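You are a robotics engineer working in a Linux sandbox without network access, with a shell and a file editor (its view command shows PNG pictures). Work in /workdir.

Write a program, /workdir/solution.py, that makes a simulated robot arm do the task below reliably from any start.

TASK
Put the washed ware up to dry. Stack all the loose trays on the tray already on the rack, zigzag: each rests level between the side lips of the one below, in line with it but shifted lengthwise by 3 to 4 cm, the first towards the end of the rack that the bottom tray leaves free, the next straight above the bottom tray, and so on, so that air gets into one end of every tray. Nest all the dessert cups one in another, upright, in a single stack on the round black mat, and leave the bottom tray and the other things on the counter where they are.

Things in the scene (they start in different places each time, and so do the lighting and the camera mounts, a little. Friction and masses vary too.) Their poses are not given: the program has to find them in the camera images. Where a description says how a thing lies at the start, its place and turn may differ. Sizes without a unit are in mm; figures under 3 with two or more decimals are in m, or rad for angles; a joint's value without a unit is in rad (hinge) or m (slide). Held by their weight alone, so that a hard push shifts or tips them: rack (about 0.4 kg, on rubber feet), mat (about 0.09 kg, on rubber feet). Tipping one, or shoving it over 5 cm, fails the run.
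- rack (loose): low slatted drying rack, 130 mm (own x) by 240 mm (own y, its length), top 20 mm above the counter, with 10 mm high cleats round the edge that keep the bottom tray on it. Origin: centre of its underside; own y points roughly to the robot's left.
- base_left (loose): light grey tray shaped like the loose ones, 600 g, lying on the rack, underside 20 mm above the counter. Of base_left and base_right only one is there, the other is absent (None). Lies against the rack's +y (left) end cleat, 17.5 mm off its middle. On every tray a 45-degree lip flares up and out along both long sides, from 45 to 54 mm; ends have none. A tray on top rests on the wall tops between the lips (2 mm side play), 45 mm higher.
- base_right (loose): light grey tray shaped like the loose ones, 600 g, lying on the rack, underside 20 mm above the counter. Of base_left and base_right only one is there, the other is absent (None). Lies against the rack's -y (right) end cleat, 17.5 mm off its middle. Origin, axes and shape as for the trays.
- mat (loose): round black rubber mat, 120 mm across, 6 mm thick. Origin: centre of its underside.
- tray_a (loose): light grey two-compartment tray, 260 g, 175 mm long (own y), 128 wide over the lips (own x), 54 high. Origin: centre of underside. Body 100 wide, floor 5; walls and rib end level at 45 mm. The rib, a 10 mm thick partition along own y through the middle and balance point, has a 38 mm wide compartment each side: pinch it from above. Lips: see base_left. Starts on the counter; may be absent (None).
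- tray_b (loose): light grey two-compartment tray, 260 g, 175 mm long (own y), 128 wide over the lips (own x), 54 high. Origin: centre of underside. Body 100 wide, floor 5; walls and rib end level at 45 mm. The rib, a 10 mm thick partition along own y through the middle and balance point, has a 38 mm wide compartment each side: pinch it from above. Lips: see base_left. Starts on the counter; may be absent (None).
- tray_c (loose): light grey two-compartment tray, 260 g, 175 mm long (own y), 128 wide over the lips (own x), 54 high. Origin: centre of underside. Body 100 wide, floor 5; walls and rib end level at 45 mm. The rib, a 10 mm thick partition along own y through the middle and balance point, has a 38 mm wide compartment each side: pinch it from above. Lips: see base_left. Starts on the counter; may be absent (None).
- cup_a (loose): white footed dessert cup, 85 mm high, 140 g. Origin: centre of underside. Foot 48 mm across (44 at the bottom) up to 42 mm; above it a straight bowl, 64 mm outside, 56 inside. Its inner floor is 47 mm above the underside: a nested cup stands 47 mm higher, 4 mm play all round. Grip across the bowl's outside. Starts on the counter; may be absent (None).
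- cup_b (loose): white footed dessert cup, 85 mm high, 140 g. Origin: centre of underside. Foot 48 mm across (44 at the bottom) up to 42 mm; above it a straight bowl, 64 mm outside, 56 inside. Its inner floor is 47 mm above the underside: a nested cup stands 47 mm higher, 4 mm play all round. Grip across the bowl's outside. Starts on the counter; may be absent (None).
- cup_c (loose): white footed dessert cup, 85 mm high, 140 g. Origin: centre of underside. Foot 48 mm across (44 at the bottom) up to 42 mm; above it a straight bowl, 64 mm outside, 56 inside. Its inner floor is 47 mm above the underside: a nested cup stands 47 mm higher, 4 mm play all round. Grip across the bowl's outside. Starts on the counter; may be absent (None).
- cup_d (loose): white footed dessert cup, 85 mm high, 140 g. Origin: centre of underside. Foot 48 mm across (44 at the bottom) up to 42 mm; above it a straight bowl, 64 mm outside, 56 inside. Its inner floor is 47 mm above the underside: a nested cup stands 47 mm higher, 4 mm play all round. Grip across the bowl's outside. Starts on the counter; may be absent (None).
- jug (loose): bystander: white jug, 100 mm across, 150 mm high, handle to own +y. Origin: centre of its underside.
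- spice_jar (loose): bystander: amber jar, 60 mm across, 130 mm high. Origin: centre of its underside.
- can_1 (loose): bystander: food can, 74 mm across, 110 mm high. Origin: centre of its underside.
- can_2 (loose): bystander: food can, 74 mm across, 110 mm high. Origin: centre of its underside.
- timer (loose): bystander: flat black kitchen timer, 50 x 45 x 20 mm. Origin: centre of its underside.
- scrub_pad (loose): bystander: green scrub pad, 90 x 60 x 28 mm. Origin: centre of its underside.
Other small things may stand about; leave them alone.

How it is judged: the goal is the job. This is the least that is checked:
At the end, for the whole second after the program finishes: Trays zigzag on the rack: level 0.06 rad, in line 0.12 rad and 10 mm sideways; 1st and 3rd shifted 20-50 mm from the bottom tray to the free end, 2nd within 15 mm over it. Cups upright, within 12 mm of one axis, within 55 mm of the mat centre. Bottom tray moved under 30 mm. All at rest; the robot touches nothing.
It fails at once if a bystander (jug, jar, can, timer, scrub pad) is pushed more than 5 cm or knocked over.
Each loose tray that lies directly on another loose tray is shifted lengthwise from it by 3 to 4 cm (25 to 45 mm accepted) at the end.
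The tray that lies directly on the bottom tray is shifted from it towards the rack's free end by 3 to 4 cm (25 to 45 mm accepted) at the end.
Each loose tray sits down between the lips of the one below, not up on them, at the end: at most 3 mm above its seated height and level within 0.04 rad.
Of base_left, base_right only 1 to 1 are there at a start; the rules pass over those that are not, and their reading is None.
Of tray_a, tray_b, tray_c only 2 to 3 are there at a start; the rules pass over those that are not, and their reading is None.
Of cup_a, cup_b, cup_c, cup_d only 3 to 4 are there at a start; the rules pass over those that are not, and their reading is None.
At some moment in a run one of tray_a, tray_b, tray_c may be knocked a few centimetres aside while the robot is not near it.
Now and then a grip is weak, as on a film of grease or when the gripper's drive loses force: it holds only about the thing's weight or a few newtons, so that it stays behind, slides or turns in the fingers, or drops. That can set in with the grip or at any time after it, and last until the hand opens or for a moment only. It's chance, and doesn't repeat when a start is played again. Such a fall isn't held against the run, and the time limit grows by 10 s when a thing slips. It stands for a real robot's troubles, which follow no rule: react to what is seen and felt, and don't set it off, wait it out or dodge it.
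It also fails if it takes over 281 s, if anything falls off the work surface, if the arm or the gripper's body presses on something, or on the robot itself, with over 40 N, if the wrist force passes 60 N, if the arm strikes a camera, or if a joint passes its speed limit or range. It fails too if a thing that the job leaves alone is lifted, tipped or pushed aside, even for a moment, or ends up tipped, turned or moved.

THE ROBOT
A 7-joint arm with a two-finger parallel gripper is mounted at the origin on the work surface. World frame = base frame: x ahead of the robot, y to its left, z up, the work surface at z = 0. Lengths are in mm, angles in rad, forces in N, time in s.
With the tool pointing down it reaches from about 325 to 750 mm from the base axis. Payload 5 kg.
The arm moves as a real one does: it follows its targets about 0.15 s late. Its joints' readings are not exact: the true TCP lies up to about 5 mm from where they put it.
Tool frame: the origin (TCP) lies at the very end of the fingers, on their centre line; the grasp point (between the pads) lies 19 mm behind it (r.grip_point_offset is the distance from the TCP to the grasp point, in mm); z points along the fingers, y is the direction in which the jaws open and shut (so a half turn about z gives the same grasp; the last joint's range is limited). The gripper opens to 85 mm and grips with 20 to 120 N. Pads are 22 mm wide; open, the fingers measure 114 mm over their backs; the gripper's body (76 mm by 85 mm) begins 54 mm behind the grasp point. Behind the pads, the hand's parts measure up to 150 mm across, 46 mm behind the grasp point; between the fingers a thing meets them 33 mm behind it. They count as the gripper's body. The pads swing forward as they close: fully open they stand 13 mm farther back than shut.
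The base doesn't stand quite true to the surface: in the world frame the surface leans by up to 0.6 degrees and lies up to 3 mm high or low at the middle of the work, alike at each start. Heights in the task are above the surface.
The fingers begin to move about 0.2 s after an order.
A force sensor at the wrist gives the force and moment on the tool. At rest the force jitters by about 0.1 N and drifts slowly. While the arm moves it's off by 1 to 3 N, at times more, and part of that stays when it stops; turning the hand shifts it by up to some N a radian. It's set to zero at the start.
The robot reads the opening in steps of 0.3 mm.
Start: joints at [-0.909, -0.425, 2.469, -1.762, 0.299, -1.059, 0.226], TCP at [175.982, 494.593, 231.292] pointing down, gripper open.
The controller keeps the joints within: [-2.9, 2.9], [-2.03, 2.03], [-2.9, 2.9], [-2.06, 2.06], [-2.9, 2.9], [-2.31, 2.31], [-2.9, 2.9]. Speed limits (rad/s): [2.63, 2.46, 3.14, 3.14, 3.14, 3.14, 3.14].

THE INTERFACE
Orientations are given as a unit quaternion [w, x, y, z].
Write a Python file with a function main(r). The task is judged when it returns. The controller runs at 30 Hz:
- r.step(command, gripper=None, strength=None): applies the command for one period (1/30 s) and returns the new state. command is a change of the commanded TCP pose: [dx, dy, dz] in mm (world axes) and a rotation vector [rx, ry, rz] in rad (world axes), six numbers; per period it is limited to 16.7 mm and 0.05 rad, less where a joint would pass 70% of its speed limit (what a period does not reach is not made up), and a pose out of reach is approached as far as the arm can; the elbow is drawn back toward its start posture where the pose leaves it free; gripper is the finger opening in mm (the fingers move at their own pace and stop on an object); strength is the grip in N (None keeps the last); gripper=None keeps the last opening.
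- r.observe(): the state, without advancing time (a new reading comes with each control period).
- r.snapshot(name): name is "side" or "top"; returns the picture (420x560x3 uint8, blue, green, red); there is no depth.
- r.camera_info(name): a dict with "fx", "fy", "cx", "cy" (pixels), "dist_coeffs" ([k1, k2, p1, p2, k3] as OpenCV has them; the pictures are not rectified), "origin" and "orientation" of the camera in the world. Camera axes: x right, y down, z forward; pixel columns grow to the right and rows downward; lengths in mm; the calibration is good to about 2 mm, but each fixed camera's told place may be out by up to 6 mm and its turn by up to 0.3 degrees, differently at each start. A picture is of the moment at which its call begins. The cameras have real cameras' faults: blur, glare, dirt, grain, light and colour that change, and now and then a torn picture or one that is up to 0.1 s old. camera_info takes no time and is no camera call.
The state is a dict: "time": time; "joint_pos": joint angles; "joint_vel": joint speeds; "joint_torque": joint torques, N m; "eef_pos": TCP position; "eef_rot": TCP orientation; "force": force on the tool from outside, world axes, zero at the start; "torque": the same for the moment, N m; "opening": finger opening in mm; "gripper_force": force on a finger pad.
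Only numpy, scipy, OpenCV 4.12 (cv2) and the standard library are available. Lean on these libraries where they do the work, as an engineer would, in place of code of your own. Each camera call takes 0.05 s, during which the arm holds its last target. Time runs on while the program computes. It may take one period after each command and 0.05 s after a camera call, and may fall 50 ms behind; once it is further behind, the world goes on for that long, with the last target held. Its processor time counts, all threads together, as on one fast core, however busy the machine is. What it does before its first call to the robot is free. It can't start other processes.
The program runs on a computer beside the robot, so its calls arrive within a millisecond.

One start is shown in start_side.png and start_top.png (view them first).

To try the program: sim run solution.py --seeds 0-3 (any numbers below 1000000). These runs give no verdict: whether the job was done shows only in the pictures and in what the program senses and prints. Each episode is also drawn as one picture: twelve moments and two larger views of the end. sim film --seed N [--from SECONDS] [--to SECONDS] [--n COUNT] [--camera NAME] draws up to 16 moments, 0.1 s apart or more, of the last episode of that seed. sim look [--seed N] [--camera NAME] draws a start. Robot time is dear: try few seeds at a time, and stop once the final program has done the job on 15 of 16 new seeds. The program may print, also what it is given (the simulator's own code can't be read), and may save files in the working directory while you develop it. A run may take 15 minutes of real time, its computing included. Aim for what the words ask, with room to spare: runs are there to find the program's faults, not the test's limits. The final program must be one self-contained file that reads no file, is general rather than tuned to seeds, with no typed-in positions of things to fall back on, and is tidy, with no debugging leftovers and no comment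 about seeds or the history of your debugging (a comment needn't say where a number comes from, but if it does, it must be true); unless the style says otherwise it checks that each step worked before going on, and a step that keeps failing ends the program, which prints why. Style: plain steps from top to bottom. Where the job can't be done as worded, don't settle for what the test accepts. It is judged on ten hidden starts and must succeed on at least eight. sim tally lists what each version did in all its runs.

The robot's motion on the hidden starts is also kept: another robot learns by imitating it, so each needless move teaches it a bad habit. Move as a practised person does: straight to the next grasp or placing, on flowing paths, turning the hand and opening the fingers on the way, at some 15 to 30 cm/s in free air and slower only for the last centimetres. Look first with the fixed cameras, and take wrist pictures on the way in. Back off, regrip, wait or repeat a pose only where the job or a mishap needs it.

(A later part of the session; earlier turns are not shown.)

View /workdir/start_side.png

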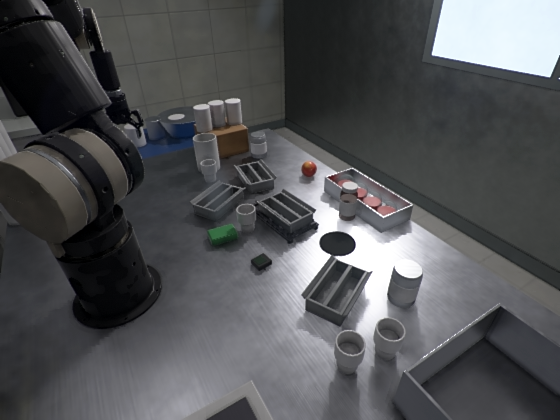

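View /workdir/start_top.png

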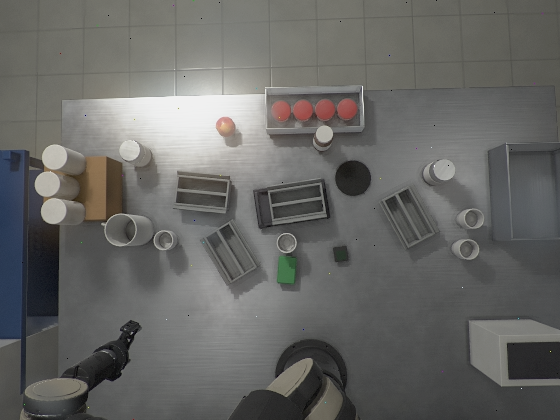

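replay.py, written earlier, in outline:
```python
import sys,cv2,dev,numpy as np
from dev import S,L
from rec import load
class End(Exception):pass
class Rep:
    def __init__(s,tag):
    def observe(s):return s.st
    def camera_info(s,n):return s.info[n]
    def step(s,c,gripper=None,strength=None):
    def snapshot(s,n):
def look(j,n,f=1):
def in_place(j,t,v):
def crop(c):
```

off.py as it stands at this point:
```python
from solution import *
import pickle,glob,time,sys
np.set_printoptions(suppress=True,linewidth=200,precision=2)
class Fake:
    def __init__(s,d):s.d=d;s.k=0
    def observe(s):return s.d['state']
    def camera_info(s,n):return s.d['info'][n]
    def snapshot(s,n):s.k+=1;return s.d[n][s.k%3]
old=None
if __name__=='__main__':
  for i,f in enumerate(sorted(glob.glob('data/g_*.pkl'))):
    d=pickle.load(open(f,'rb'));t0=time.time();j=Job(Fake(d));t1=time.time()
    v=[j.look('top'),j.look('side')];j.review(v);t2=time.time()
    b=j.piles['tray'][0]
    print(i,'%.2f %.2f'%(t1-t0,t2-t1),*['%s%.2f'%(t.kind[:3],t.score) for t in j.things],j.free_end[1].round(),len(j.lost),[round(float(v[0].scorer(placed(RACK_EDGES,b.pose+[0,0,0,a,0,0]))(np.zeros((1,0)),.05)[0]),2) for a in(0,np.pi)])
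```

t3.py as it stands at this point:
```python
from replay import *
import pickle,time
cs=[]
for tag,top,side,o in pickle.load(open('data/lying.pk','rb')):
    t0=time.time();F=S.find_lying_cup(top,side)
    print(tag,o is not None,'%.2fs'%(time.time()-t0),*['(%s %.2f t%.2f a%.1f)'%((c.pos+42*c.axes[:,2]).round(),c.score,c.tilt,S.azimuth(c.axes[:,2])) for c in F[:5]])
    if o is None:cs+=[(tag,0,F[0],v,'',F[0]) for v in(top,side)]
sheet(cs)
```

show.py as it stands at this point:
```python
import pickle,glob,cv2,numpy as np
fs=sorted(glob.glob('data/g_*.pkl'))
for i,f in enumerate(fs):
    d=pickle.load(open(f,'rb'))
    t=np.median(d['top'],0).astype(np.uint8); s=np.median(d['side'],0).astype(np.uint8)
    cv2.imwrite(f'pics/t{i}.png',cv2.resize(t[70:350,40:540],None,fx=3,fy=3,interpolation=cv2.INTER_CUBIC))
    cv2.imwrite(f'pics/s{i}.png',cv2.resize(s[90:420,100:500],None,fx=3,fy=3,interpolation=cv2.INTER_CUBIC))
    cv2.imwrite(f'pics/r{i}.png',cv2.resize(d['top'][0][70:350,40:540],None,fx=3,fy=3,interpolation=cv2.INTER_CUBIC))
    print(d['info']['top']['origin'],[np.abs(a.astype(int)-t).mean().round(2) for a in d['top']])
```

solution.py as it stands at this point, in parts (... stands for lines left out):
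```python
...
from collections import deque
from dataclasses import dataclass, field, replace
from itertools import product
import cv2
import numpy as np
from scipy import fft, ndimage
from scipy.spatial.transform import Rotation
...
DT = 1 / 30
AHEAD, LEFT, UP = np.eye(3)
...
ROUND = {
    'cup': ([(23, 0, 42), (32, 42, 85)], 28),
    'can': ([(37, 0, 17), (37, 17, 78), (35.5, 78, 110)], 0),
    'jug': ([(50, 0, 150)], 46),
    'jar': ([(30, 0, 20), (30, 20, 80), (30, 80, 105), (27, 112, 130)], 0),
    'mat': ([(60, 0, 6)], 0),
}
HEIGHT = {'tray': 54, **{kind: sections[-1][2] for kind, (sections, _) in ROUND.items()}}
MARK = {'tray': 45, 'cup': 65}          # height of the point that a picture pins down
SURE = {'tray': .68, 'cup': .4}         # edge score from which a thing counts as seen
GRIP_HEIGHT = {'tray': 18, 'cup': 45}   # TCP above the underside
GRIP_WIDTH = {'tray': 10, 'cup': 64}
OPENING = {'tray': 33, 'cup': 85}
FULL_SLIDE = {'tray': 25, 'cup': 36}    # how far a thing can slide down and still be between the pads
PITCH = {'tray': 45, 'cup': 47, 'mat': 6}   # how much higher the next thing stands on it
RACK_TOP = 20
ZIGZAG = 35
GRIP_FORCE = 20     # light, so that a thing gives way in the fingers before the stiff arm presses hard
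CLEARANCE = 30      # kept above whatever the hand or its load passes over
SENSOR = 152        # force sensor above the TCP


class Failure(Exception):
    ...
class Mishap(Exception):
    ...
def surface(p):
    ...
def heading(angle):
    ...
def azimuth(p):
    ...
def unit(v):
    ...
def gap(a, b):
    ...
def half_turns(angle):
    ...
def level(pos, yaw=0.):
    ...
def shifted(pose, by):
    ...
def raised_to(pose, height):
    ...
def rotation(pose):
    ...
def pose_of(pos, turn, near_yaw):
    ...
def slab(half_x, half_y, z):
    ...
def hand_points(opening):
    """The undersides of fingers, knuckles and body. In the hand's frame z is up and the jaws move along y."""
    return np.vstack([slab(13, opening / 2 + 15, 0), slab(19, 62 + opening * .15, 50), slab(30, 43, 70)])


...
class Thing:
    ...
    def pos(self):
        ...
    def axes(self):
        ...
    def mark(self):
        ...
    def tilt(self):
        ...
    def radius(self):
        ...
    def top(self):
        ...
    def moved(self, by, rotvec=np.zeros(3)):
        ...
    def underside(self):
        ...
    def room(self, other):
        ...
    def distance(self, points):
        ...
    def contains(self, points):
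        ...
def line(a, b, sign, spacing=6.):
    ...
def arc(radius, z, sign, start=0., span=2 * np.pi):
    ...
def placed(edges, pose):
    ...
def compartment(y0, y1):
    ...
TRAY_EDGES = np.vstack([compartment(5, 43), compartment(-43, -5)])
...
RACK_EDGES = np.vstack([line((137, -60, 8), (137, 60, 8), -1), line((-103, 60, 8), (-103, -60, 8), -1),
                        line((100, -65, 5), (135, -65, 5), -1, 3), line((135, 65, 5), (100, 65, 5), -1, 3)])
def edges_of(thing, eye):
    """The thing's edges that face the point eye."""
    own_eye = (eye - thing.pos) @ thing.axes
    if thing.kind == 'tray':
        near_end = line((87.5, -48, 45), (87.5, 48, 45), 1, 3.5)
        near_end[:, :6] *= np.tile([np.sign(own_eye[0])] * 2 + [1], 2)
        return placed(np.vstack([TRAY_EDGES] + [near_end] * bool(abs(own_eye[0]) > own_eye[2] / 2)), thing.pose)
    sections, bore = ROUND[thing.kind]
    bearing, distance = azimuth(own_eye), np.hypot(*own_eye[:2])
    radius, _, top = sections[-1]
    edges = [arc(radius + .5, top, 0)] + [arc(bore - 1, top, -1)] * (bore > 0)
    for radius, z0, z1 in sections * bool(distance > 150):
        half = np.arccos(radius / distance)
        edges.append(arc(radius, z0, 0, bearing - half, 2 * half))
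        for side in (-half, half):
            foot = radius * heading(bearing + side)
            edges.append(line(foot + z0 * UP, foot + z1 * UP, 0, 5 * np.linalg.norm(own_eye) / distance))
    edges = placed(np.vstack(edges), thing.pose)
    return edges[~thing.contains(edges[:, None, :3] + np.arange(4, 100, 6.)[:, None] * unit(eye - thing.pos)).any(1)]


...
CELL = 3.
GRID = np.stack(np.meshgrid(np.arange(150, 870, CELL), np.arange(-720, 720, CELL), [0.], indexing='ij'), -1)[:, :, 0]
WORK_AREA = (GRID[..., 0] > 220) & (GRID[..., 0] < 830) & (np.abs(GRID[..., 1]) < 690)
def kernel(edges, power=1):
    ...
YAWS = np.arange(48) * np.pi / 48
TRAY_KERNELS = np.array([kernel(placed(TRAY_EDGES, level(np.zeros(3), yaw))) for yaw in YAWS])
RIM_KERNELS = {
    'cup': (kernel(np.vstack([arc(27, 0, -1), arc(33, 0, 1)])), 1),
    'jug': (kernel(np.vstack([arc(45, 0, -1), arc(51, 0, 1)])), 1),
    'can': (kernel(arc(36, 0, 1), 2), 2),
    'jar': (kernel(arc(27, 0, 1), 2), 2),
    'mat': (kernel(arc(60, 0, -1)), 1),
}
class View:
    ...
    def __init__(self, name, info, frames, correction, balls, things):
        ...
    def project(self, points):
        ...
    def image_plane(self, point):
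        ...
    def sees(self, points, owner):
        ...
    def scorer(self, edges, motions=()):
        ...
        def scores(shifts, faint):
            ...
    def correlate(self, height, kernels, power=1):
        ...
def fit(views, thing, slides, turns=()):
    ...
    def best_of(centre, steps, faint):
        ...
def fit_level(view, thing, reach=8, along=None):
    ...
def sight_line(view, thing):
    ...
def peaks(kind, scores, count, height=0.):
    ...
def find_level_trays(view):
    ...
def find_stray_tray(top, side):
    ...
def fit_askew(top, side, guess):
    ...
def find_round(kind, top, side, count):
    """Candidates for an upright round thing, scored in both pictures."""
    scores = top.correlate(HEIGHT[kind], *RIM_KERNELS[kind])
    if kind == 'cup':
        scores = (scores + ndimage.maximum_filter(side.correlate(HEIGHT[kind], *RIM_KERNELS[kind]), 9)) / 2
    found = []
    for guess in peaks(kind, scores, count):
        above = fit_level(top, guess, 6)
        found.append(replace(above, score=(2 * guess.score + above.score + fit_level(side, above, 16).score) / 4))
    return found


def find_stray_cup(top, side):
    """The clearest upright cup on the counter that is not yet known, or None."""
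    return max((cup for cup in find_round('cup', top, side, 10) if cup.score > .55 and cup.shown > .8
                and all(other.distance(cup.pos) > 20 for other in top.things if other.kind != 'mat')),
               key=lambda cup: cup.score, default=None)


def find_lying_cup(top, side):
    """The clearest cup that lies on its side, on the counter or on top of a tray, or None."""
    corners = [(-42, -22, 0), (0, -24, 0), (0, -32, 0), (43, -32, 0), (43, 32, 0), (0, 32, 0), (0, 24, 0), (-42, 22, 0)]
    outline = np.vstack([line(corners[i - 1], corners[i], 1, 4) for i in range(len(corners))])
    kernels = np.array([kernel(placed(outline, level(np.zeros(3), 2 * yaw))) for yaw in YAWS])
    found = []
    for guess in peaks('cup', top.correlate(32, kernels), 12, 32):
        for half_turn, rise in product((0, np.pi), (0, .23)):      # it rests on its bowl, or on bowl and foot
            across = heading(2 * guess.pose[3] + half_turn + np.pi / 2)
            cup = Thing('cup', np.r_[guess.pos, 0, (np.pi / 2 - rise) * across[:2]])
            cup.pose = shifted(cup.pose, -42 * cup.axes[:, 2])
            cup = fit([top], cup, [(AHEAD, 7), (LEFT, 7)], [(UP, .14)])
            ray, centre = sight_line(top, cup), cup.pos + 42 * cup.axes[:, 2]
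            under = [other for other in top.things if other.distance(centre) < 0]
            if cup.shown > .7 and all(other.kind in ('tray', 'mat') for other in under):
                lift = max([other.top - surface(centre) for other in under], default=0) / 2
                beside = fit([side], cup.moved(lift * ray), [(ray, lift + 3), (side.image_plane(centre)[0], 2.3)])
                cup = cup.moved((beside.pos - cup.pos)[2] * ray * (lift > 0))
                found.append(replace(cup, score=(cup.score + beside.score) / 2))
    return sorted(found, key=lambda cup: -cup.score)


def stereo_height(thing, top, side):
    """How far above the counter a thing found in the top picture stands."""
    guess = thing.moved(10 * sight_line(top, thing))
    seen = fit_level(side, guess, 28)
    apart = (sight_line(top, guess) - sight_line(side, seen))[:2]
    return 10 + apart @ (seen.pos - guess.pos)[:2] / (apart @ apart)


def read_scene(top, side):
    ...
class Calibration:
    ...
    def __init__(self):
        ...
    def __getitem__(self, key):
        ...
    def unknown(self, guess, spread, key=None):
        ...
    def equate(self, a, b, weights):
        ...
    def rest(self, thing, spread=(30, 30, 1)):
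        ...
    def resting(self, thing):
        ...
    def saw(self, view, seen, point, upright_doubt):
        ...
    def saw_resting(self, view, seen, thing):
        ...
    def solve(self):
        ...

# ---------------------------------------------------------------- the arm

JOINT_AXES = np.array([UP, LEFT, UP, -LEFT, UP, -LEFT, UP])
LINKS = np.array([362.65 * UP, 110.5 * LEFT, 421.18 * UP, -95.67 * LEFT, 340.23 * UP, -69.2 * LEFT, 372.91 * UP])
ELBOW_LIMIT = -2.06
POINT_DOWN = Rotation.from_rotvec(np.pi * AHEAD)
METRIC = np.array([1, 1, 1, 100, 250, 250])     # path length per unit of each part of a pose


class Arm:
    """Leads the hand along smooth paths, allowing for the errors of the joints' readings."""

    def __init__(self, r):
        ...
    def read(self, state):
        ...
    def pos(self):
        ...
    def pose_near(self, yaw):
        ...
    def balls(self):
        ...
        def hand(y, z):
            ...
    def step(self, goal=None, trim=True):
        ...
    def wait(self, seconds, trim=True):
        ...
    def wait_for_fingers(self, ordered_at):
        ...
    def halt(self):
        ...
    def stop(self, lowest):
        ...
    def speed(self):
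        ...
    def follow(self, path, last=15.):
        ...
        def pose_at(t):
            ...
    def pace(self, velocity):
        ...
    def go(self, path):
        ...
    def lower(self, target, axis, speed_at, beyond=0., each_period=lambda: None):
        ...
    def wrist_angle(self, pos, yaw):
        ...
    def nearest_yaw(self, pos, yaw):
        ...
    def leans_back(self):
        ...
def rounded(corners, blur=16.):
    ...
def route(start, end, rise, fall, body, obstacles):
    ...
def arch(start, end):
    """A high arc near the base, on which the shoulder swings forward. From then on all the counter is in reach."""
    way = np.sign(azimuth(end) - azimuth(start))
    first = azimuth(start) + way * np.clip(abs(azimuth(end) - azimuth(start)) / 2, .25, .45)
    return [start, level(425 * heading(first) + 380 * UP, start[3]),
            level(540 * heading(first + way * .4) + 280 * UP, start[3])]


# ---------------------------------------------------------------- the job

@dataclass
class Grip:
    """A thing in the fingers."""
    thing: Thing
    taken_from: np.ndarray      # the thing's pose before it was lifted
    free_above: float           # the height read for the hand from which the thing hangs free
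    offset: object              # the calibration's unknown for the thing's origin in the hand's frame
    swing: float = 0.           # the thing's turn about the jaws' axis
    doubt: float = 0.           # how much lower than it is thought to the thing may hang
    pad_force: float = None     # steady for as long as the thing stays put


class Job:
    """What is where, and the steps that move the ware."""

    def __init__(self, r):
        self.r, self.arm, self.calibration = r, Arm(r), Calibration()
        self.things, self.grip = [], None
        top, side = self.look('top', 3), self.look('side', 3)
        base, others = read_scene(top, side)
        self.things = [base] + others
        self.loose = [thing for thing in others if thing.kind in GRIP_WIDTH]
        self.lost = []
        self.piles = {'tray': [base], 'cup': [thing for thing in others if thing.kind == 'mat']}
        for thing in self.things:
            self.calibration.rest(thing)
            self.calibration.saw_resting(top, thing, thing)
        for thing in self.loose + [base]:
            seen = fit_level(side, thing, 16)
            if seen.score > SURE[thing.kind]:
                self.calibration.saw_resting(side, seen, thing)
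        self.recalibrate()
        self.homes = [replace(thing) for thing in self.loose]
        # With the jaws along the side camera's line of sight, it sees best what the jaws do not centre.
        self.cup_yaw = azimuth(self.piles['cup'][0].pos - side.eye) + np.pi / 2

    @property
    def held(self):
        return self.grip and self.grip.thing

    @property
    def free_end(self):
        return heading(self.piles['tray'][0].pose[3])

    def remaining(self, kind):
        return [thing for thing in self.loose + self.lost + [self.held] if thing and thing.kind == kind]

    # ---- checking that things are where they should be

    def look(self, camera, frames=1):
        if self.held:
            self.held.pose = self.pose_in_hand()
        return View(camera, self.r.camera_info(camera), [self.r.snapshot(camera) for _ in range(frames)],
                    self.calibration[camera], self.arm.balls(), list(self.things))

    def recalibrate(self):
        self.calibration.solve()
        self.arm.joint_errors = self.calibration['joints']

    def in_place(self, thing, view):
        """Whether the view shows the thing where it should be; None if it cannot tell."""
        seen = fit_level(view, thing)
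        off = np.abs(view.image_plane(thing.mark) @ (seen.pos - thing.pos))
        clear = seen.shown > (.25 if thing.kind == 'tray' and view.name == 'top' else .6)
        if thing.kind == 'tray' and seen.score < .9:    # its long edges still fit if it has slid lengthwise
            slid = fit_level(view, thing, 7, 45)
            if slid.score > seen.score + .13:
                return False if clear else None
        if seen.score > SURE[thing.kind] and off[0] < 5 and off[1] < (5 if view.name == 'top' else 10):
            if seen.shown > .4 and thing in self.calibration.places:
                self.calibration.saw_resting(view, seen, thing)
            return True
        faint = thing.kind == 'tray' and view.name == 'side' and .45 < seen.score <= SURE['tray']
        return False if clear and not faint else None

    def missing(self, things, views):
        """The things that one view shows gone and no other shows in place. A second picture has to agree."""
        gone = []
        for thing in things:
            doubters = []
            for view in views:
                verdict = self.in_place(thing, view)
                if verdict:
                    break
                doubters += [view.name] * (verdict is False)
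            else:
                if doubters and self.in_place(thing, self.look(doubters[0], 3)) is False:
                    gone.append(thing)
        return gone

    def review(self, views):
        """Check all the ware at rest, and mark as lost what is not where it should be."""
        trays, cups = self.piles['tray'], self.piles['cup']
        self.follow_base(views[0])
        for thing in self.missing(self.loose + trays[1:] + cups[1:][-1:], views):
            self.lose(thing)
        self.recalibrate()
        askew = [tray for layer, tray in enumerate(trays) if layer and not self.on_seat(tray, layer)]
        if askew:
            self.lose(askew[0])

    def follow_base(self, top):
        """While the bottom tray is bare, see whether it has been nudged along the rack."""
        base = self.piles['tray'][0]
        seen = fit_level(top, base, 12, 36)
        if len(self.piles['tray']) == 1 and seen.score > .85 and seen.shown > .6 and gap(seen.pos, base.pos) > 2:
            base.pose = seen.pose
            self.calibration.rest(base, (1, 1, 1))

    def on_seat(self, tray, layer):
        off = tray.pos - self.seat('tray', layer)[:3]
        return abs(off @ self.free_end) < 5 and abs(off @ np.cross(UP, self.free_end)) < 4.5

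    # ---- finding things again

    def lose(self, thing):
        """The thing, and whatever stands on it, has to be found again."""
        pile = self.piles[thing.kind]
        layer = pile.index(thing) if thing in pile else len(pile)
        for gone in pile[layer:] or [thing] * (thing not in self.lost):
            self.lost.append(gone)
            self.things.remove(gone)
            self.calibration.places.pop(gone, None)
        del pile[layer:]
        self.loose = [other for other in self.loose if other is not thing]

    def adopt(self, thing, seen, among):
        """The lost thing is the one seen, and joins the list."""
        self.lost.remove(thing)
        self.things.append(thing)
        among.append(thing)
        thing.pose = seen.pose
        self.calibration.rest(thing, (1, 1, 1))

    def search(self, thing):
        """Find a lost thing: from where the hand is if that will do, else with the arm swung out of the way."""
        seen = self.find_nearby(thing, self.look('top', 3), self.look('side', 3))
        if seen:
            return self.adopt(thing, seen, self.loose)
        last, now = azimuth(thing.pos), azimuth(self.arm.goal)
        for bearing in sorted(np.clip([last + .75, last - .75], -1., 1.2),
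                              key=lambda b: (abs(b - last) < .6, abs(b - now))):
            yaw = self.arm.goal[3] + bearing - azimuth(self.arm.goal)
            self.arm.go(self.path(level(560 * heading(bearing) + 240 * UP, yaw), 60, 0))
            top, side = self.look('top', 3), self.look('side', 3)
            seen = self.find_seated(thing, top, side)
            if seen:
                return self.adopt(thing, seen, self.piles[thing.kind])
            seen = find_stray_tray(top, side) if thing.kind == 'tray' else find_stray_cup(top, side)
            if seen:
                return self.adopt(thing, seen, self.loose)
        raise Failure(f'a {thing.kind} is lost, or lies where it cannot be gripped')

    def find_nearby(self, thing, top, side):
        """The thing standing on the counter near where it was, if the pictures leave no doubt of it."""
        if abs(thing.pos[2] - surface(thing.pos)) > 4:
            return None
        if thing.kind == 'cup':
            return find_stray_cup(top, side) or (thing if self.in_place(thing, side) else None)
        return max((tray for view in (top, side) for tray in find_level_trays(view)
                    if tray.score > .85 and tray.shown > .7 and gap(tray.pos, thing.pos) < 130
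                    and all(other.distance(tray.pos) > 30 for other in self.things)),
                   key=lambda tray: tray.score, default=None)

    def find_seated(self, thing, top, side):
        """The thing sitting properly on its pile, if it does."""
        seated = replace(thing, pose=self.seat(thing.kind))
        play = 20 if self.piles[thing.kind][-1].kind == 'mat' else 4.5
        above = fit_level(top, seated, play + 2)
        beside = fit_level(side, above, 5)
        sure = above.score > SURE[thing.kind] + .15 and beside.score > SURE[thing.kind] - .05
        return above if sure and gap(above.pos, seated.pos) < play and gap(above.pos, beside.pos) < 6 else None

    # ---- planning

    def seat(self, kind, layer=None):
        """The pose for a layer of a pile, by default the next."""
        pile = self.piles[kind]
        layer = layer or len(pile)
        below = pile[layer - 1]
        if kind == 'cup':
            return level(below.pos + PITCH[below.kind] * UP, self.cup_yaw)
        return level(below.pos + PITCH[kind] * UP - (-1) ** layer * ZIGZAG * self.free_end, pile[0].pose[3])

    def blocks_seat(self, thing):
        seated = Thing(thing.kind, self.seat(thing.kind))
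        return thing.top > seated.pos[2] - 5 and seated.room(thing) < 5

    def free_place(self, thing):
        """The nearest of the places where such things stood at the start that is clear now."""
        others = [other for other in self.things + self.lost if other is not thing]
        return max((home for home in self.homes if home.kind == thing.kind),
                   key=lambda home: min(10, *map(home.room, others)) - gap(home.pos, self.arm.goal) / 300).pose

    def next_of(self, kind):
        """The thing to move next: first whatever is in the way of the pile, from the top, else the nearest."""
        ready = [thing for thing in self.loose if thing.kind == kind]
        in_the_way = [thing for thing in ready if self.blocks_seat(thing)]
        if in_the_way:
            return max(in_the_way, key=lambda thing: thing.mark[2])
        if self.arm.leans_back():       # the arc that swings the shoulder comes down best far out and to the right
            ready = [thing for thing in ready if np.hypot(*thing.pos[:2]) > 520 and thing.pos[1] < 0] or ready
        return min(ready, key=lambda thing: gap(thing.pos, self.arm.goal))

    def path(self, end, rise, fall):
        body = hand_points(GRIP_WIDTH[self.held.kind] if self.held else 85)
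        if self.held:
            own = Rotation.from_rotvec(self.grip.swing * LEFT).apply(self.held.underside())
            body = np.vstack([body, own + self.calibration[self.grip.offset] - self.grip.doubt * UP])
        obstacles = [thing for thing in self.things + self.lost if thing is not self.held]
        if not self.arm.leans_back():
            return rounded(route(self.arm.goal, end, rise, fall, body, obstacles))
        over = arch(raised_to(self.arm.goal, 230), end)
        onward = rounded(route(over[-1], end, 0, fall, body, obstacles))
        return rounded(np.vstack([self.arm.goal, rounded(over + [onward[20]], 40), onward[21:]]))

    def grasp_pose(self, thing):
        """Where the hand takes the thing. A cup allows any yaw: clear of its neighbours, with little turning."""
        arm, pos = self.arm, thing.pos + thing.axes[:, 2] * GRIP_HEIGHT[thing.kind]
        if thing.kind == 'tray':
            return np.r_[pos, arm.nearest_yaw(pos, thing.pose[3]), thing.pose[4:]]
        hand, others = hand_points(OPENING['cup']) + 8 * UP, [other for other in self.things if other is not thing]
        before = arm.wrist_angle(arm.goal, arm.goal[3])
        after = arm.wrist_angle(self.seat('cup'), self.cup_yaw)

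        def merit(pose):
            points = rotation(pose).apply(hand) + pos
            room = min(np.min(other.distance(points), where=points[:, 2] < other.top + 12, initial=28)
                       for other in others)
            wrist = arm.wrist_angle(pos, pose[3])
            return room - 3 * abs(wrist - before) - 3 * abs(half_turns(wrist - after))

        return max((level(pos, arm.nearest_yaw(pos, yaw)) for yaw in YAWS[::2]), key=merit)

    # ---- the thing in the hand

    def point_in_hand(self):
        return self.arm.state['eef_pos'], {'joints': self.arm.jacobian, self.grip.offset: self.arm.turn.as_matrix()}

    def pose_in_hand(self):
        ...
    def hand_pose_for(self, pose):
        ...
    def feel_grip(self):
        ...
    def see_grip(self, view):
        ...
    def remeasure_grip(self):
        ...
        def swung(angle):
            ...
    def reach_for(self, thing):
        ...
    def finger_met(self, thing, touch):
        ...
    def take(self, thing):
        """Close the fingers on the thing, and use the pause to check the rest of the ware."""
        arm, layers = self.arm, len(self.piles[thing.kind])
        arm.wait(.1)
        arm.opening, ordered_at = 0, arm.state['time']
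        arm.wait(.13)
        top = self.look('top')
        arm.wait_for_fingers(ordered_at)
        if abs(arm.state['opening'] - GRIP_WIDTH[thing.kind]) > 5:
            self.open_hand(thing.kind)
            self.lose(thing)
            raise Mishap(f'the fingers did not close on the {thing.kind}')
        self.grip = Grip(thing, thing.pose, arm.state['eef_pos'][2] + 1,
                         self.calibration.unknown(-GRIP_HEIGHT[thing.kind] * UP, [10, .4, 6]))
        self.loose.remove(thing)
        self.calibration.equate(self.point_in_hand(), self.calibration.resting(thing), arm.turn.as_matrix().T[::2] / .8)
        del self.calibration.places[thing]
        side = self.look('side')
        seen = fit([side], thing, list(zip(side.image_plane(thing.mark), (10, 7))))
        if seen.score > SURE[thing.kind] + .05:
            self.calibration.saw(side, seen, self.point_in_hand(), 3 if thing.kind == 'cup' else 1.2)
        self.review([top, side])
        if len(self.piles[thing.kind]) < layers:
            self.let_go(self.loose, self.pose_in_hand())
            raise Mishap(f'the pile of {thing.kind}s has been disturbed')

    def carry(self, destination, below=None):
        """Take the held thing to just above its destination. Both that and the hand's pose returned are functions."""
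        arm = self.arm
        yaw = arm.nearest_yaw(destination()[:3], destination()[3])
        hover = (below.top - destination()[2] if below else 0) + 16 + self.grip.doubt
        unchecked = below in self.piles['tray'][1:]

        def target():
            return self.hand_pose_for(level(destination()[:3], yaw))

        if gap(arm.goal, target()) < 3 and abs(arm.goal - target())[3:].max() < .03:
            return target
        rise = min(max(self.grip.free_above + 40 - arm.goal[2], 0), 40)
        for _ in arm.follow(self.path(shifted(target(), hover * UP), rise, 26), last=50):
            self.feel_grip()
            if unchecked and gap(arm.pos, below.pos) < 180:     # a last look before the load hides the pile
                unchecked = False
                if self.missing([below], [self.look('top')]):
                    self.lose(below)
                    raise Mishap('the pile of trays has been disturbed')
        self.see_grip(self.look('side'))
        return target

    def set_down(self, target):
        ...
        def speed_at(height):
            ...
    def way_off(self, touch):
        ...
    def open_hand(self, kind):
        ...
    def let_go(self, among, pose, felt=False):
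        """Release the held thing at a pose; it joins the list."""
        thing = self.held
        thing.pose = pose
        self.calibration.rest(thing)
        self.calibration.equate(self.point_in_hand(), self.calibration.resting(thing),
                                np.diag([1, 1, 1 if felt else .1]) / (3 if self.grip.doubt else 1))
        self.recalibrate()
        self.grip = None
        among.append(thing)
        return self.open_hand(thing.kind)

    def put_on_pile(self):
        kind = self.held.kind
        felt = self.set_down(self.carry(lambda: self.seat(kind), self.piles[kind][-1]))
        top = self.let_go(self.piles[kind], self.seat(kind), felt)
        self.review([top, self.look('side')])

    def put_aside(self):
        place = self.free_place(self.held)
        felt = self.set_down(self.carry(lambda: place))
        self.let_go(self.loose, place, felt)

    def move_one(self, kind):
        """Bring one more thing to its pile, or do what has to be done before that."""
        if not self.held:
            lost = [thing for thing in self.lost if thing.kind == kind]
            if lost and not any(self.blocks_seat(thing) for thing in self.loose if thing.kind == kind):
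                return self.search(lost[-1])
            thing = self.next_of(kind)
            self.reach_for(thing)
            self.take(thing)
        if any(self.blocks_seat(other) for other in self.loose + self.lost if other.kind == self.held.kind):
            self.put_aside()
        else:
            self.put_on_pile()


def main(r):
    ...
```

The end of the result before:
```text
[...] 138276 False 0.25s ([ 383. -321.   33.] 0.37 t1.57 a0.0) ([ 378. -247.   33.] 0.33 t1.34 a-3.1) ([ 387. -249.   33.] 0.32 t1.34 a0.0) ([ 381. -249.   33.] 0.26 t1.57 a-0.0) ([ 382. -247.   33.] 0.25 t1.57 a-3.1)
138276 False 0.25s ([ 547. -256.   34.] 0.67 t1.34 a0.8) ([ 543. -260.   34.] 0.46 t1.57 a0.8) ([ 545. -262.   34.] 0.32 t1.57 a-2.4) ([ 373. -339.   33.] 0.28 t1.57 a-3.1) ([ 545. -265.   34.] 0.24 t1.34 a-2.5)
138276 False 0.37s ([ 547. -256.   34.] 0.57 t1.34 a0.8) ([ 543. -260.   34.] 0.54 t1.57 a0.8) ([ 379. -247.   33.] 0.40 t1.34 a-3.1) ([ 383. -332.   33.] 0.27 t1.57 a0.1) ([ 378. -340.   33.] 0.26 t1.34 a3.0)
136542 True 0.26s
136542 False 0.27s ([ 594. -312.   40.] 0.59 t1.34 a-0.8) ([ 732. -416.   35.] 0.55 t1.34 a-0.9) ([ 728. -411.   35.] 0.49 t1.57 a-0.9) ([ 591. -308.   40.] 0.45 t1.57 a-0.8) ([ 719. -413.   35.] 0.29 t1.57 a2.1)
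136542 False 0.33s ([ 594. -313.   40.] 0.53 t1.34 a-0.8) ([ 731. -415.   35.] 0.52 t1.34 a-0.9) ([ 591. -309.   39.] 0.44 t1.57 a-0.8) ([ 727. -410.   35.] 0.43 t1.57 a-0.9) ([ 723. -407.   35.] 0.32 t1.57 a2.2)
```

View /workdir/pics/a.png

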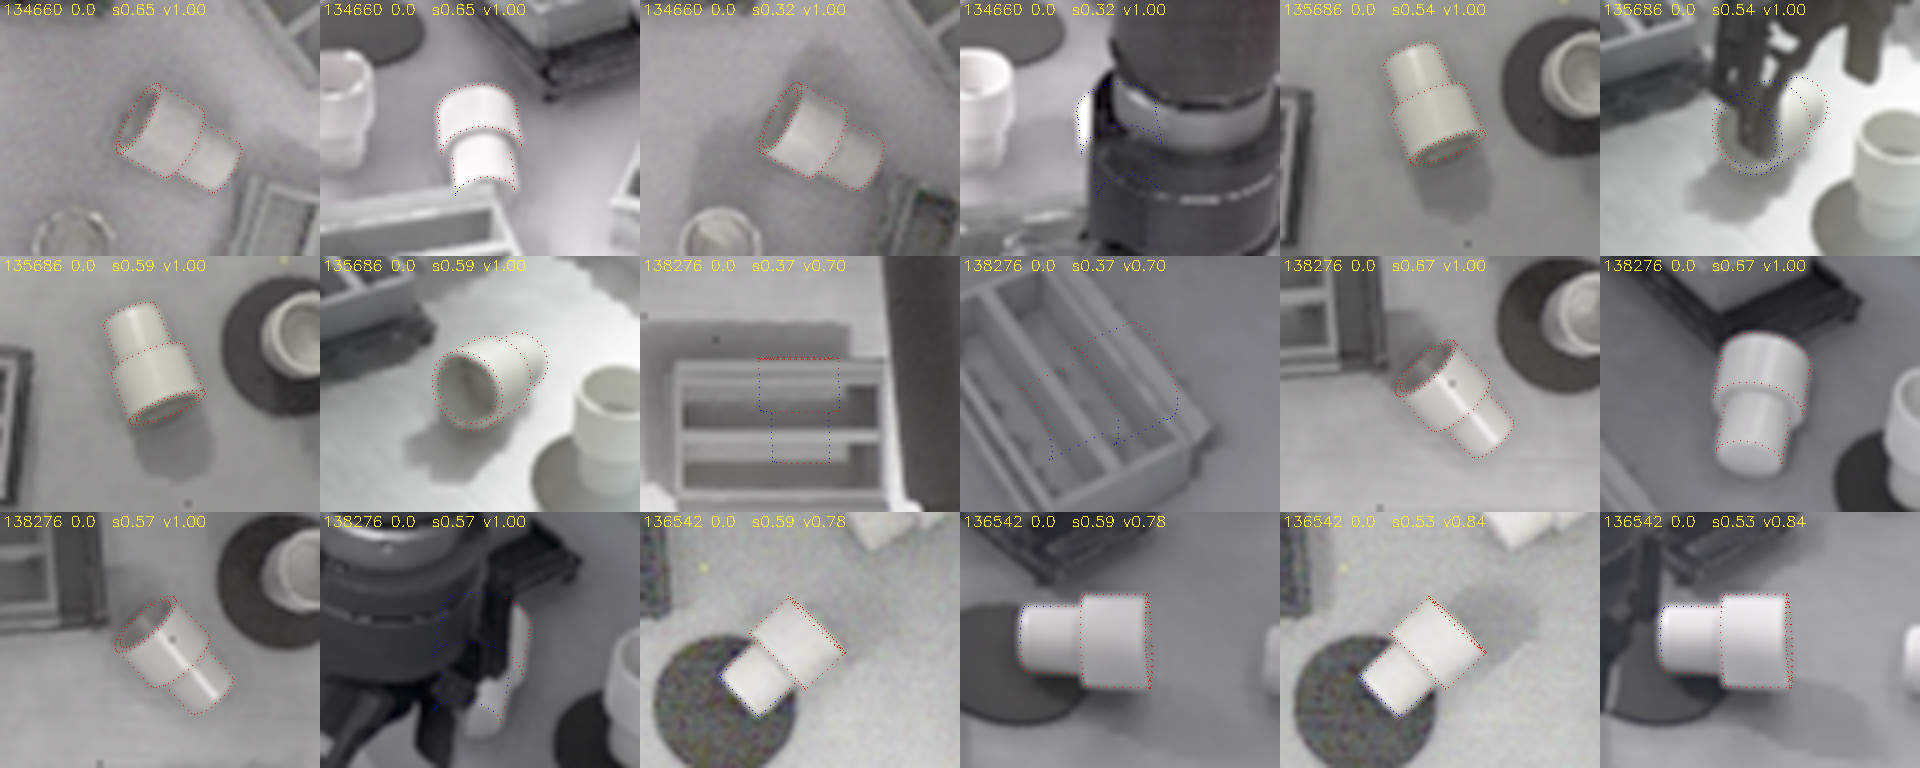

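```bash
cd /workdir && python3 - <<'E'
s=open('solution.py').read()
def rep(a,b,n=1):
    global s
    assert s.count(a)==n,(a,s.count(a)); s=s.replace(a,b)
def between(a,b,new):
    global s
    i=s.index(a);j=s.index(b,i);s=s[:i]+new+s[j:]
between("    found = []\n    for guess in peaks('cup', top.correlate(32","def stereo_height(",'''    found = []
    for guess, half_turn in product(peaks('cup', top.correlate(32, kernels), 12, 32), (0, np.pi)):
        cup = Thing('cup', np.r_[guess.pos, 0, LYING_TILT * heading(2 * guess.pose[3] + half_turn + np.pi / 2)[:2]])
        cup = fit([top], cup.moved(-42 * cup.axes[:, 2]), [(AHEAD, 7), (LEFT, 7)], [(UP, .14)])
        under = [other for other in top.things if other.distance(guess.pos) < 0]
        if cup.shown > .7 and all(other.kind in ('tray', 'mat') for other in under):
            ray, lift = sight_line(top, cup), max([other.top - surface(cup.pos) for other in under], default=0)
            beside = fit([side], cup.moved(lift / 2 * ray), [(ray, lift / 2 + 3), (side.image_plane(cup.mark)[0], 2.3)])
            cup = cup.moved(np.clip((beside.pos - cup.pos)[2], 0, lift) * ray)
            found.append(replace(cup, score=(guess.score + cup.score + beside.score) / 3))
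    return max((cup for cup in found if cup.score > .5), key=lambda cup: cup.score, default=None)


''')
rep("RACK_TOP = 20\n","LYING_TILT = 1.34   # of a toppled cup, which rests on its foot and the lower edge of its bowl\nRACK_TOP = 20\n")
rep('''    """The undersides of fingers, knuckles and body. In the hand's frame z is up and the jaws move along y."""
    return np.vstack([slab(13, opening / 2 + 15, 0), slab(19, 62 + opening * .15, 50), slab(30, 43, 70)])
''','''    """Points on fingers, knuckles, body and wrist. In the hand's frame z is up and the jaws move along y."""
    wrist = [arc(47, z, 0)[::7, :3] for z in range(110, 290, 35)] + [arc(85, z, 0)[::8, :3] for z in (290, 370)]
    return np.vstack([slab(13, opening / 2 + 15, 0), slab(19, 62 + opening * .15, 50), slab(30, 43, 70)] + wrist)
''')
rep("METRIC = np.array([1, 1, 1, 100, 250, 250])","METRIC = np.array([1, 1, 1, 100, 350, 350])")
rep('''            seen = find_stray_tray(top, side) if thing.kind == 'tray' else find_stray_cup(top, side)
''','''            if thing.kind == 'tray':
                seen = find_stray_tray(top, side)
            else:
                seen = find_stray_cup(top, side) or find_lying_cup(top, side)
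''')
rep('''            top, side = self.look('top', 3), self.look('side', 3)
            seen = self.find_seated''','''            top, side = self.look('top', 3), self.look('side', 3)
            self.review([top, side])
            seen = self.find_seated''')
rep("self.arm.balls(), list(self.things))","self.arm.balls(), self.things)")
rep("        self.things = [base] + others\n","        self.things += [base] + others\n")
rep('''        for thing in self.missing(self.loose + trays[1:] + cups[1:][-1:], views):
            self.lose(thing)
''','''        for thing in self.missing(self.loose + trays[1:], views):
            self.lose(thing)
        while len(cups) > 1 and self.missing(cups[-1:], views):
            self.lose(cups[-1])
''')
between("    def free_place(self","    def next_of(",'''    def free_place(self):
        """A pose for the held thing: at a clear place where such things stood, with room for the hand."""
        arm, thing = self.arm, self.held
        others = [other for other in self.things + self.lost if other is not thing]
        homes = [home for home in self.homes if home.kind == thing.kind]
        if thing.kind == 'cup':
            here = self.grip.taken_from[:3] + 45 * rotation(self.grip.taken_from).apply(UP)
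            homes.append(Thing('cup', level([*here[:2], surface(here)])))
        options = []
        for home in homes:
            room = min(10, *map(home.room, others))
            for yaw in np.r_[YAWS[::4], -YAWS[4::4]] if thing.kind == 'cup' else [home.pose[3]]:
                pose = level(home.pos, arm.nearest_yaw(home.pos, yaw))
                for pose[3] in pose[3] + np.pi * np.arange(-1, 2):
                    hand = self.hand_pose_for(pose)
                    way = np.linalg.norm((hand - arm.goal) * METRIC)
                    options.append((2 * room + self.hand_room(hand, thing) - way / 60, pose.copy()))
        return max(options, key=lambda option: option[0])[1]

''')
between("    def grasp_pose(self","    # ---- the thing in the hand",'''    def hand_room(self, pose, thing):
        """The room that the open hand has at a pose, up to 28 mm; less if the pose is out of the wrist's reach."""
        points = rotation(pose).apply(hand_points(OPENING[thing.kind]) + 8 * UP) + pose[:3]
        room = min(np.min(other.distance(points), where=points[:, 2] < other.top + 12, initial=28)
                   for other in self.things if other is not thing)
        wrist = pose[:3] + rotation(pose).apply(LINKS[-1])
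        beyond = max(400 - np.hypot(*wrist[:2]), np.hypot(*wrist[:2]) - 720, abs(wrist[1]) - 600, 0)
        return room - beyond * (np.abs(pose[4:]).max() > .1) - 100 * max(abs(self.arm.wrist_angle(pose, pose[3])) - 2.2, 0)

    def grasp_pose(self, thing):
        """Where the hand takes the thing."""
        arm, axis = self.arm, thing.axes[:, 2]
        pos = thing.pos + axis * GRIP_HEIGHT[thing.kind]
        if thing.kind == 'tray':
            return np.r_[pos, arm.nearest_yaw(pos, thing.pose[3]), thing.pose[4:]]
        if thing.tilt > 1:      # leaning towards the mouth of a lying cup, the hand can stand it up by leaning back
            across = heading(azimuth(axis) + np.pi / 2)
            poses = [np.r_[thing.pos + 68 * axis - Rotation.from_rotvec(lean * across).apply(19 * UP),
                           arm.nearest_yaw(pos, azimuth(axis)), lean * across[:2]] for lean in np.arange(.2, .75, .1)]
            return max(poses, key=lambda pose: min(self.hand_room(pose, thing), 12) + 10 * np.hypot(*pose[4:]))
        before = arm.wrist_angle(arm.goal, arm.goal[3])
        after = arm.wrist_angle(self.seat('cup'), self.cup_yaw)

        def merit(pose):        # an upright cup allows any yaw: clear of its neighbours, with little turning
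            wrist = arm.wrist_angle(pos, pose[3])
            return self.hand_room(pose, thing) - 3 * abs(wrist - before) - 3 * abs(half_turns(wrist - after))

        return max((level(pos, arm.nearest_yaw(pos, yaw)) for yaw in YAWS[::2]), key=merit)

''')
rep('''        self.grip = Grip(thing, thing.pose, arm.state['eef_pos'][2] + 1,
                         self.calibration.unknown(-GRIP_HEIGHT[thing.kind] * UP, [10, .4, 6]))
''','''        offset, axis = rotation(arm.goal).inv().apply([thing.pos - arm.goal[:3], thing.axes[:, 2]])
        self.grip = Grip(thing, thing.pose, arm.state['eef_pos'][2] + 1, self.calibration.unknown(offset, [10, .4, 6]),
                         swing=np.arctan2(axis[0], axis[2]), doubt=4. * (thing.tilt > 1))
''')
rep('''        yaw = arm.nearest_yaw(destination()[:3], destination()[3])
        hover''','''        hover''')
rep("return self.hand_pose_for(level(destination()[:3], yaw))","return self.hand_pose_for(destination())")
between("    def put_on_pile(self):","    def move_one(",'''    def put_on_pile(self):
        kind = self.held.kind
        yaw = self.arm.nearest_yaw(self.seat(kind), self.seat(kind)[3])
        felt = self.set_down(self.carry(lambda: level(self.seat(kind)[:3], yaw), self.piles[kind][-1]))
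        self.let_go(self.piles[kind], self.seat(kind), felt)

    def put_aside(self):
        place = self.free_place()
        felt = self.set_down(self.carry(lambda: place))
        self.let_go(self.loose, place, felt)

''')
rep('''        """Release the held thing at a pose; it joins the list."""''','''        """Release the held thing at a pose, add it to the list, and use the pause to check the ware."""''')
rep("        return self.open_hand(thing.kind)\n","        self.review([self.open_hand(thing.kind), self.look('side')])\n")
rep('''        if any(self.blocks_seat(other) for other in self.loose + self.lost if other.kind == self.held.kind):
''','''        blocked = any(self.blocks_seat(other) for other in self.loose + self.lost if other.kind == self.held.kind)
        if blocked or abs(self.grip.swing) > .4:
''')
open('solution.py','w').write(s)
E
sed -i 's/cup.score > .5), key=lambda cup: cup.score, default=None)/cup.score > .5), key=lambda cup: cup.score, default=None)/' solution.py
cat > t3.py <<'E'
from replay import *
import pickle,time,inspect
src=inspect.getsource(S.find_lying_cup).replace("return max((cup","return sorted(found,key=lambda c:-c.score)#");exec(src,S.__dict__)
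S.Job.look=lk;S.Job.in_place=ip
def show(tag,top,side):
    F=S.find_lying_cup(top,side);print(tag,*['(%s %.2f a%.1f)'%((c.pos+42*c.axes[:,2]).round(),c.score,S.azimuth(c.axes[:,2])) for c in F[:4]])
for tag,top,side,o in pickle.load(open('data/lying.pk','rb')): show(tag,top,side)
import off,glob
for f in sorted(glob.glob('data/g_*.pkl')):
    j=S.Job(off.Fake(pickle.load(open(f,'rb'))));show('-',j.look('top',3),j.look('side',3))
E
OMP_NUM_THREADS=1 python3 t3.py; cat kin.py
```

```text
134660 ([531. -85.  34.] 0.65 a1.1) ([536. -96.  34.] 0.42 a-2.1) ([789. -39.  35.] 0.34 a-1.8) ([451. -79.  33.] 0.32 a-0.1)
134660 ([532. -84.  34.] 0.46 a1.1) ([535. -97.  34.] 0.35 a-2.1) ([566. 511.  33.] 0.32 a0.0) ([786. -39.  35.] 0.28 a-1.8)
135686 ([ 578. -132.   34.] 0.65 a-2.8) ([ 586. -130.   34.] 0.50 a0.5) ([671.   2.  34.] 0.45 a-3.0) ([364.  72.  33.] 0.40 a2.9)
135686 ([ 578. -132.   34.] 0.68 a-2.8) ([ 588. -137.   34.] 0.43 a0.4) ([ 464. -631.   34.] 0.34 a3.1) ([712.   6.  34.] 0.31 a-0.3)
138276 ([ 401. -241.   33.] 0.32 a-0.1)
138276 ([ 379. -247.   33.] 0.42 a-3.1) ([ 387. -249.   33.] 0.39 a0.0) ([ 756. -136.   35.] 0.30 a0.0) ([ 743. -133.   35.] 0.30 a-3.1)
138276 ([ 547. -256.   34.] 0.67 a0.8) ([ 545. -265.   34.] 0.39 a-2.5) ([ 391. -329.   33.] 0.34 a0.2) ([ 475. -230.   34.] 0.30 a1.2)
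138276 ([ 547. -256.   34.] 0.62 a0.8) ([ 379. -247.   33.] 0.44 a-3.1) ([ 378. -340.   33.] 0.34 a3.0) ([ 652. -234.   34.] 0.33 a-1.5)
136542
136542 ([ 732. -416.   35.] 0.60 a-0.9) ([ 594. -313.   40.] 0.60 a-0.8) ([ 720. -411.   35.] 0.42 a2.2) ([672.  63.  34.] 0.33 a0.5)
136542 ([ 594. -313.   40.] 0.62 a-0.8) ([ 731. -415.   35.] 0.59 a-0.9) ([ 723. -406.   35.] 0.37 a2.2) ([540. 300.  33.] 0.33 a-1.1)
- ([591. 537.  33.] 0.39 a-2.0) ([585. 542.  33.] 0.37 a1.1) ([660. -73.  34.] 0.33 a1.5) ([ 495. -560.   34.] 0.31 a0.0)
- ([413.  16.  33.] 0.34 a-3.1) ([649. 533.  33.] 0.31 a-2.1) ([638. 515.  33.] 0.29 a1.3) ([ 484. -438.   34.] 0.28 a-2.4)
- ([ 745. -101.   35.] 0.38 a-0.2) ([ 634. -132.   34.] 0.34 a3.1) ([414. 366.  33.] 0.27 a-3.0) ([635. 160.  34.] 0.27 a-2.8)
- ([524. 205.  33.] 0.34 a1.8) ([525. 196.  33.] 0.30 a-1.4) ([680. 131.  34.] 0.29 a-1.3) ([612. 387.  33.] 0.29 a-1.3)
- ([611. 519.  33.] 0.33 a1.6) ([617. 527.  33.] 0.29 a-1.6) ([688. 530.  34.] 0.28 a3.1) ([534. 314.  33.] 0.27 a-2.4)
- ([784. -39.  35.] 0.35 a-1.8) ([790.  29.  35.] 0.31 a1.8) ([797.  15.  35.] 0.28 a-1.5) ([796. -29.  35.] 0.26 a1.4)
- ([ 433. -106.   33.] 0.38 a-1.9) ([447. -90.  33.] 0.27 a1.2) ([ 622. -156.   34.] 0.27 a0.9) ([ 564. -178.   34.] 0.26 a-3.1)
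- ([363.  70.  33.] 0.39 a2.9) ([374.  70.  33.] 0.37 a-0.2) ([ 466. -631.   34.] 0.34 a3.1) ([363.  -8.  33.] 0.32 a1.6)
- ([731.  92.  34.] 0.33 a-0.5) ([ 394. -227.   33.] 0.31 a3.0) ([ 400. -241.   33.] 0.31 a-0.1) ([ 749. -128.   35.] 0.29 a-0.0)
- ([772. -26.  35.] 0.35 a-0.0) ([544. 299.  33.] 0.32 a-1.2) ([680.  61.  34.] 0.31 a0.6) ([498. 376.  33.] 0.30 a1.9)
- ([488. 673.  32.] 0.30 a-0.3) ([457. 486.  33.] 0.29 a1.6) ([509. 472.  33.] 0.27 a-0.1) ([449. 486.  33.] 0.25 a-1.5)
- ([786.  37.  35.] 0.31 a3.0) ([794.  42.  35.] 0.30 a0.0) ([746.  32.  34.] 0.26 a0.3) ([713. 157.  34.] 0.23 a0.1)
- ([ 479. -503.   34.] 0.34 a-0.0) ([809.  46.  35.] 0.33 a0.9) ([ 503. -379.   34.] 0.30 a2.1) ([545. 427.  33.] 0.28 a-0.2)
- ([591. 487.  33.] 0.37 a1.5) ([602. 524.  33.] 0.33 a1.4) ([513. 380.  33.] 0.33 a-0.1) ([581. 476.  33.] 0.28 a-1.5)
- ([660. 122.  34.] 0.32 a-1.6) ([753.  52.  35.] 0.31 a1.7) ([ 484. -540.   34.] 0.31 a0.2) ([764. 130.  34.] 0.30 a1.4)
- ([356. 104.  33.] 0.39 a0.4) ([807. -26.  35.] 0.35 a0.8) ([346. 110.  33.] 0.34 a-2.7) ([578. 430.  33.] 0.31 a2.6)
- ([ 613. -430.   35.] 0.43 a0.0) ([ 599. -419.   35.] 0.34 a3.0) ([ 635. -504.   35.] 0.33 a-1.4) ([556. 655.  33.] 0.31 a1.8)
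- ([500. 241.  33.] 0.28 a1.1) ([744.  -2.  35.] 0.27 a3.1) ([758.  -9.  35.] 0.27 a-0.2) ([800.  78.  35.] 0.24 a1.4)
- ([597. 549.  33.] 0.34 a-3.1) ([559. 405.  33.] 0.34 a0.5) ([287. 183.  32.] 0.33 a-0.8) ([658. 547.  33.] 0.31 a-3.0)
- ([ 635. -519.   35.] 0.34 a-3.1) ([ 695. -536.   35.] 0.29 a0.0) ([ 644. -520.   35.] 0.27 a0.1) ([ 526. -342.   34.] 0.24 a1.5)
import numpy as np
from scipy.spatial.transform import Rotation as R
OFF=np.array([[0,110.5,362.65],[0,0,0],[0,-95.67,421.18],[0,0,0],[0,-69.2,340.23],[0,0,0],[0,0,372.91]])
AX=np.array([[0,0,1],[0,1,0],[0,0,1],[0,-1,0],[0,0,1],[0,-1,0],[0,0,1.]])
LIM=np.array([2.9,2.03,2.9,2.06,2.9,2.31,2.9]);VL=np.array([2.63,2.46,3.14,3.14,3.14,3.14,3.14])
Q0=np.array([-0.909,-0.425,2.469,-1.762,0.299,-1.059,0.226])
RZ=np.diag([-1.,-1,1])
def fk(q):
    M=np.eye(3);p=np.zeros(3);ps=[];ax=[]
    Rs=R.from_rotvec(AX*q[:,None]).as_matrix()
    for i in range(7):
        ps.append(p);ax.append(M@AX[i]);M=M@Rs[i];p=p+M@OFF[i]
    ax=np.array(ax);J=np.vstack([np.cross(ax,p-np.array(ps)).T/1000,ax.T])
    return p,M@RZ,J
def ik(q,p,M,it=30):
    for _ in range(it):
        P,C,J=fk(q);e=np.r_[(p-P)/1000,R.from_matrix(M@C.T).as_rotvec()]
        if np.abs(e).max()<1e-6:break
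        d=np.linalg.pinv(J)@e; q=q+d*min(1,.2/np.abs(d).max())
    return q
MASK=np.array([0,1,1,1,1,1,0])
def ctrl(q,cmd,lam=0.02,k=0.5,iters=3):
    P,C,J=fk(q); cmd=np.array(cmd,float)
    p=P+cmd[:3]*min(1,16.7/max(1e-9,np.linalg.norm(cmd[:3]))); M=R.from_rotvec(cmd[3:]*min(1,.05/max(1e-9,np.linalg.norm(cmd[3:])))).as_matrix()@C
    n=np.linalg.svd(J)[2][-1]
    dn=n*(n@(MASK*(Q0-q)))*k/30
    m=np.where(dn*q>0,LIM-np.abs(q),9).min()
    qq=np.clip(q+dn*np.clip((m-.15)/.15,0,1),-LIM,LIM)
    for it in range(iters):
        P,C,J=fk(qq);e=np.r_[(p-P)/1000,R.from_matrix(M@C.T).as_rotvec()]
        for _ in range(2):
            d=J.T@np.linalg.solve(J@J.T+lam**2*np.eye(6),e)
            lock=(np.abs(qq)>=LIM-1e-9)&(d*qq>0)
            if not lock.any():break
            J=J*~lock
        qq=np.clip(qq+d,-LIM,LIM)
    d=qq-q
    return q+d*min(1,1/max(1e-9,(np.abs(d)*30/(.7*VL)).max()))
```

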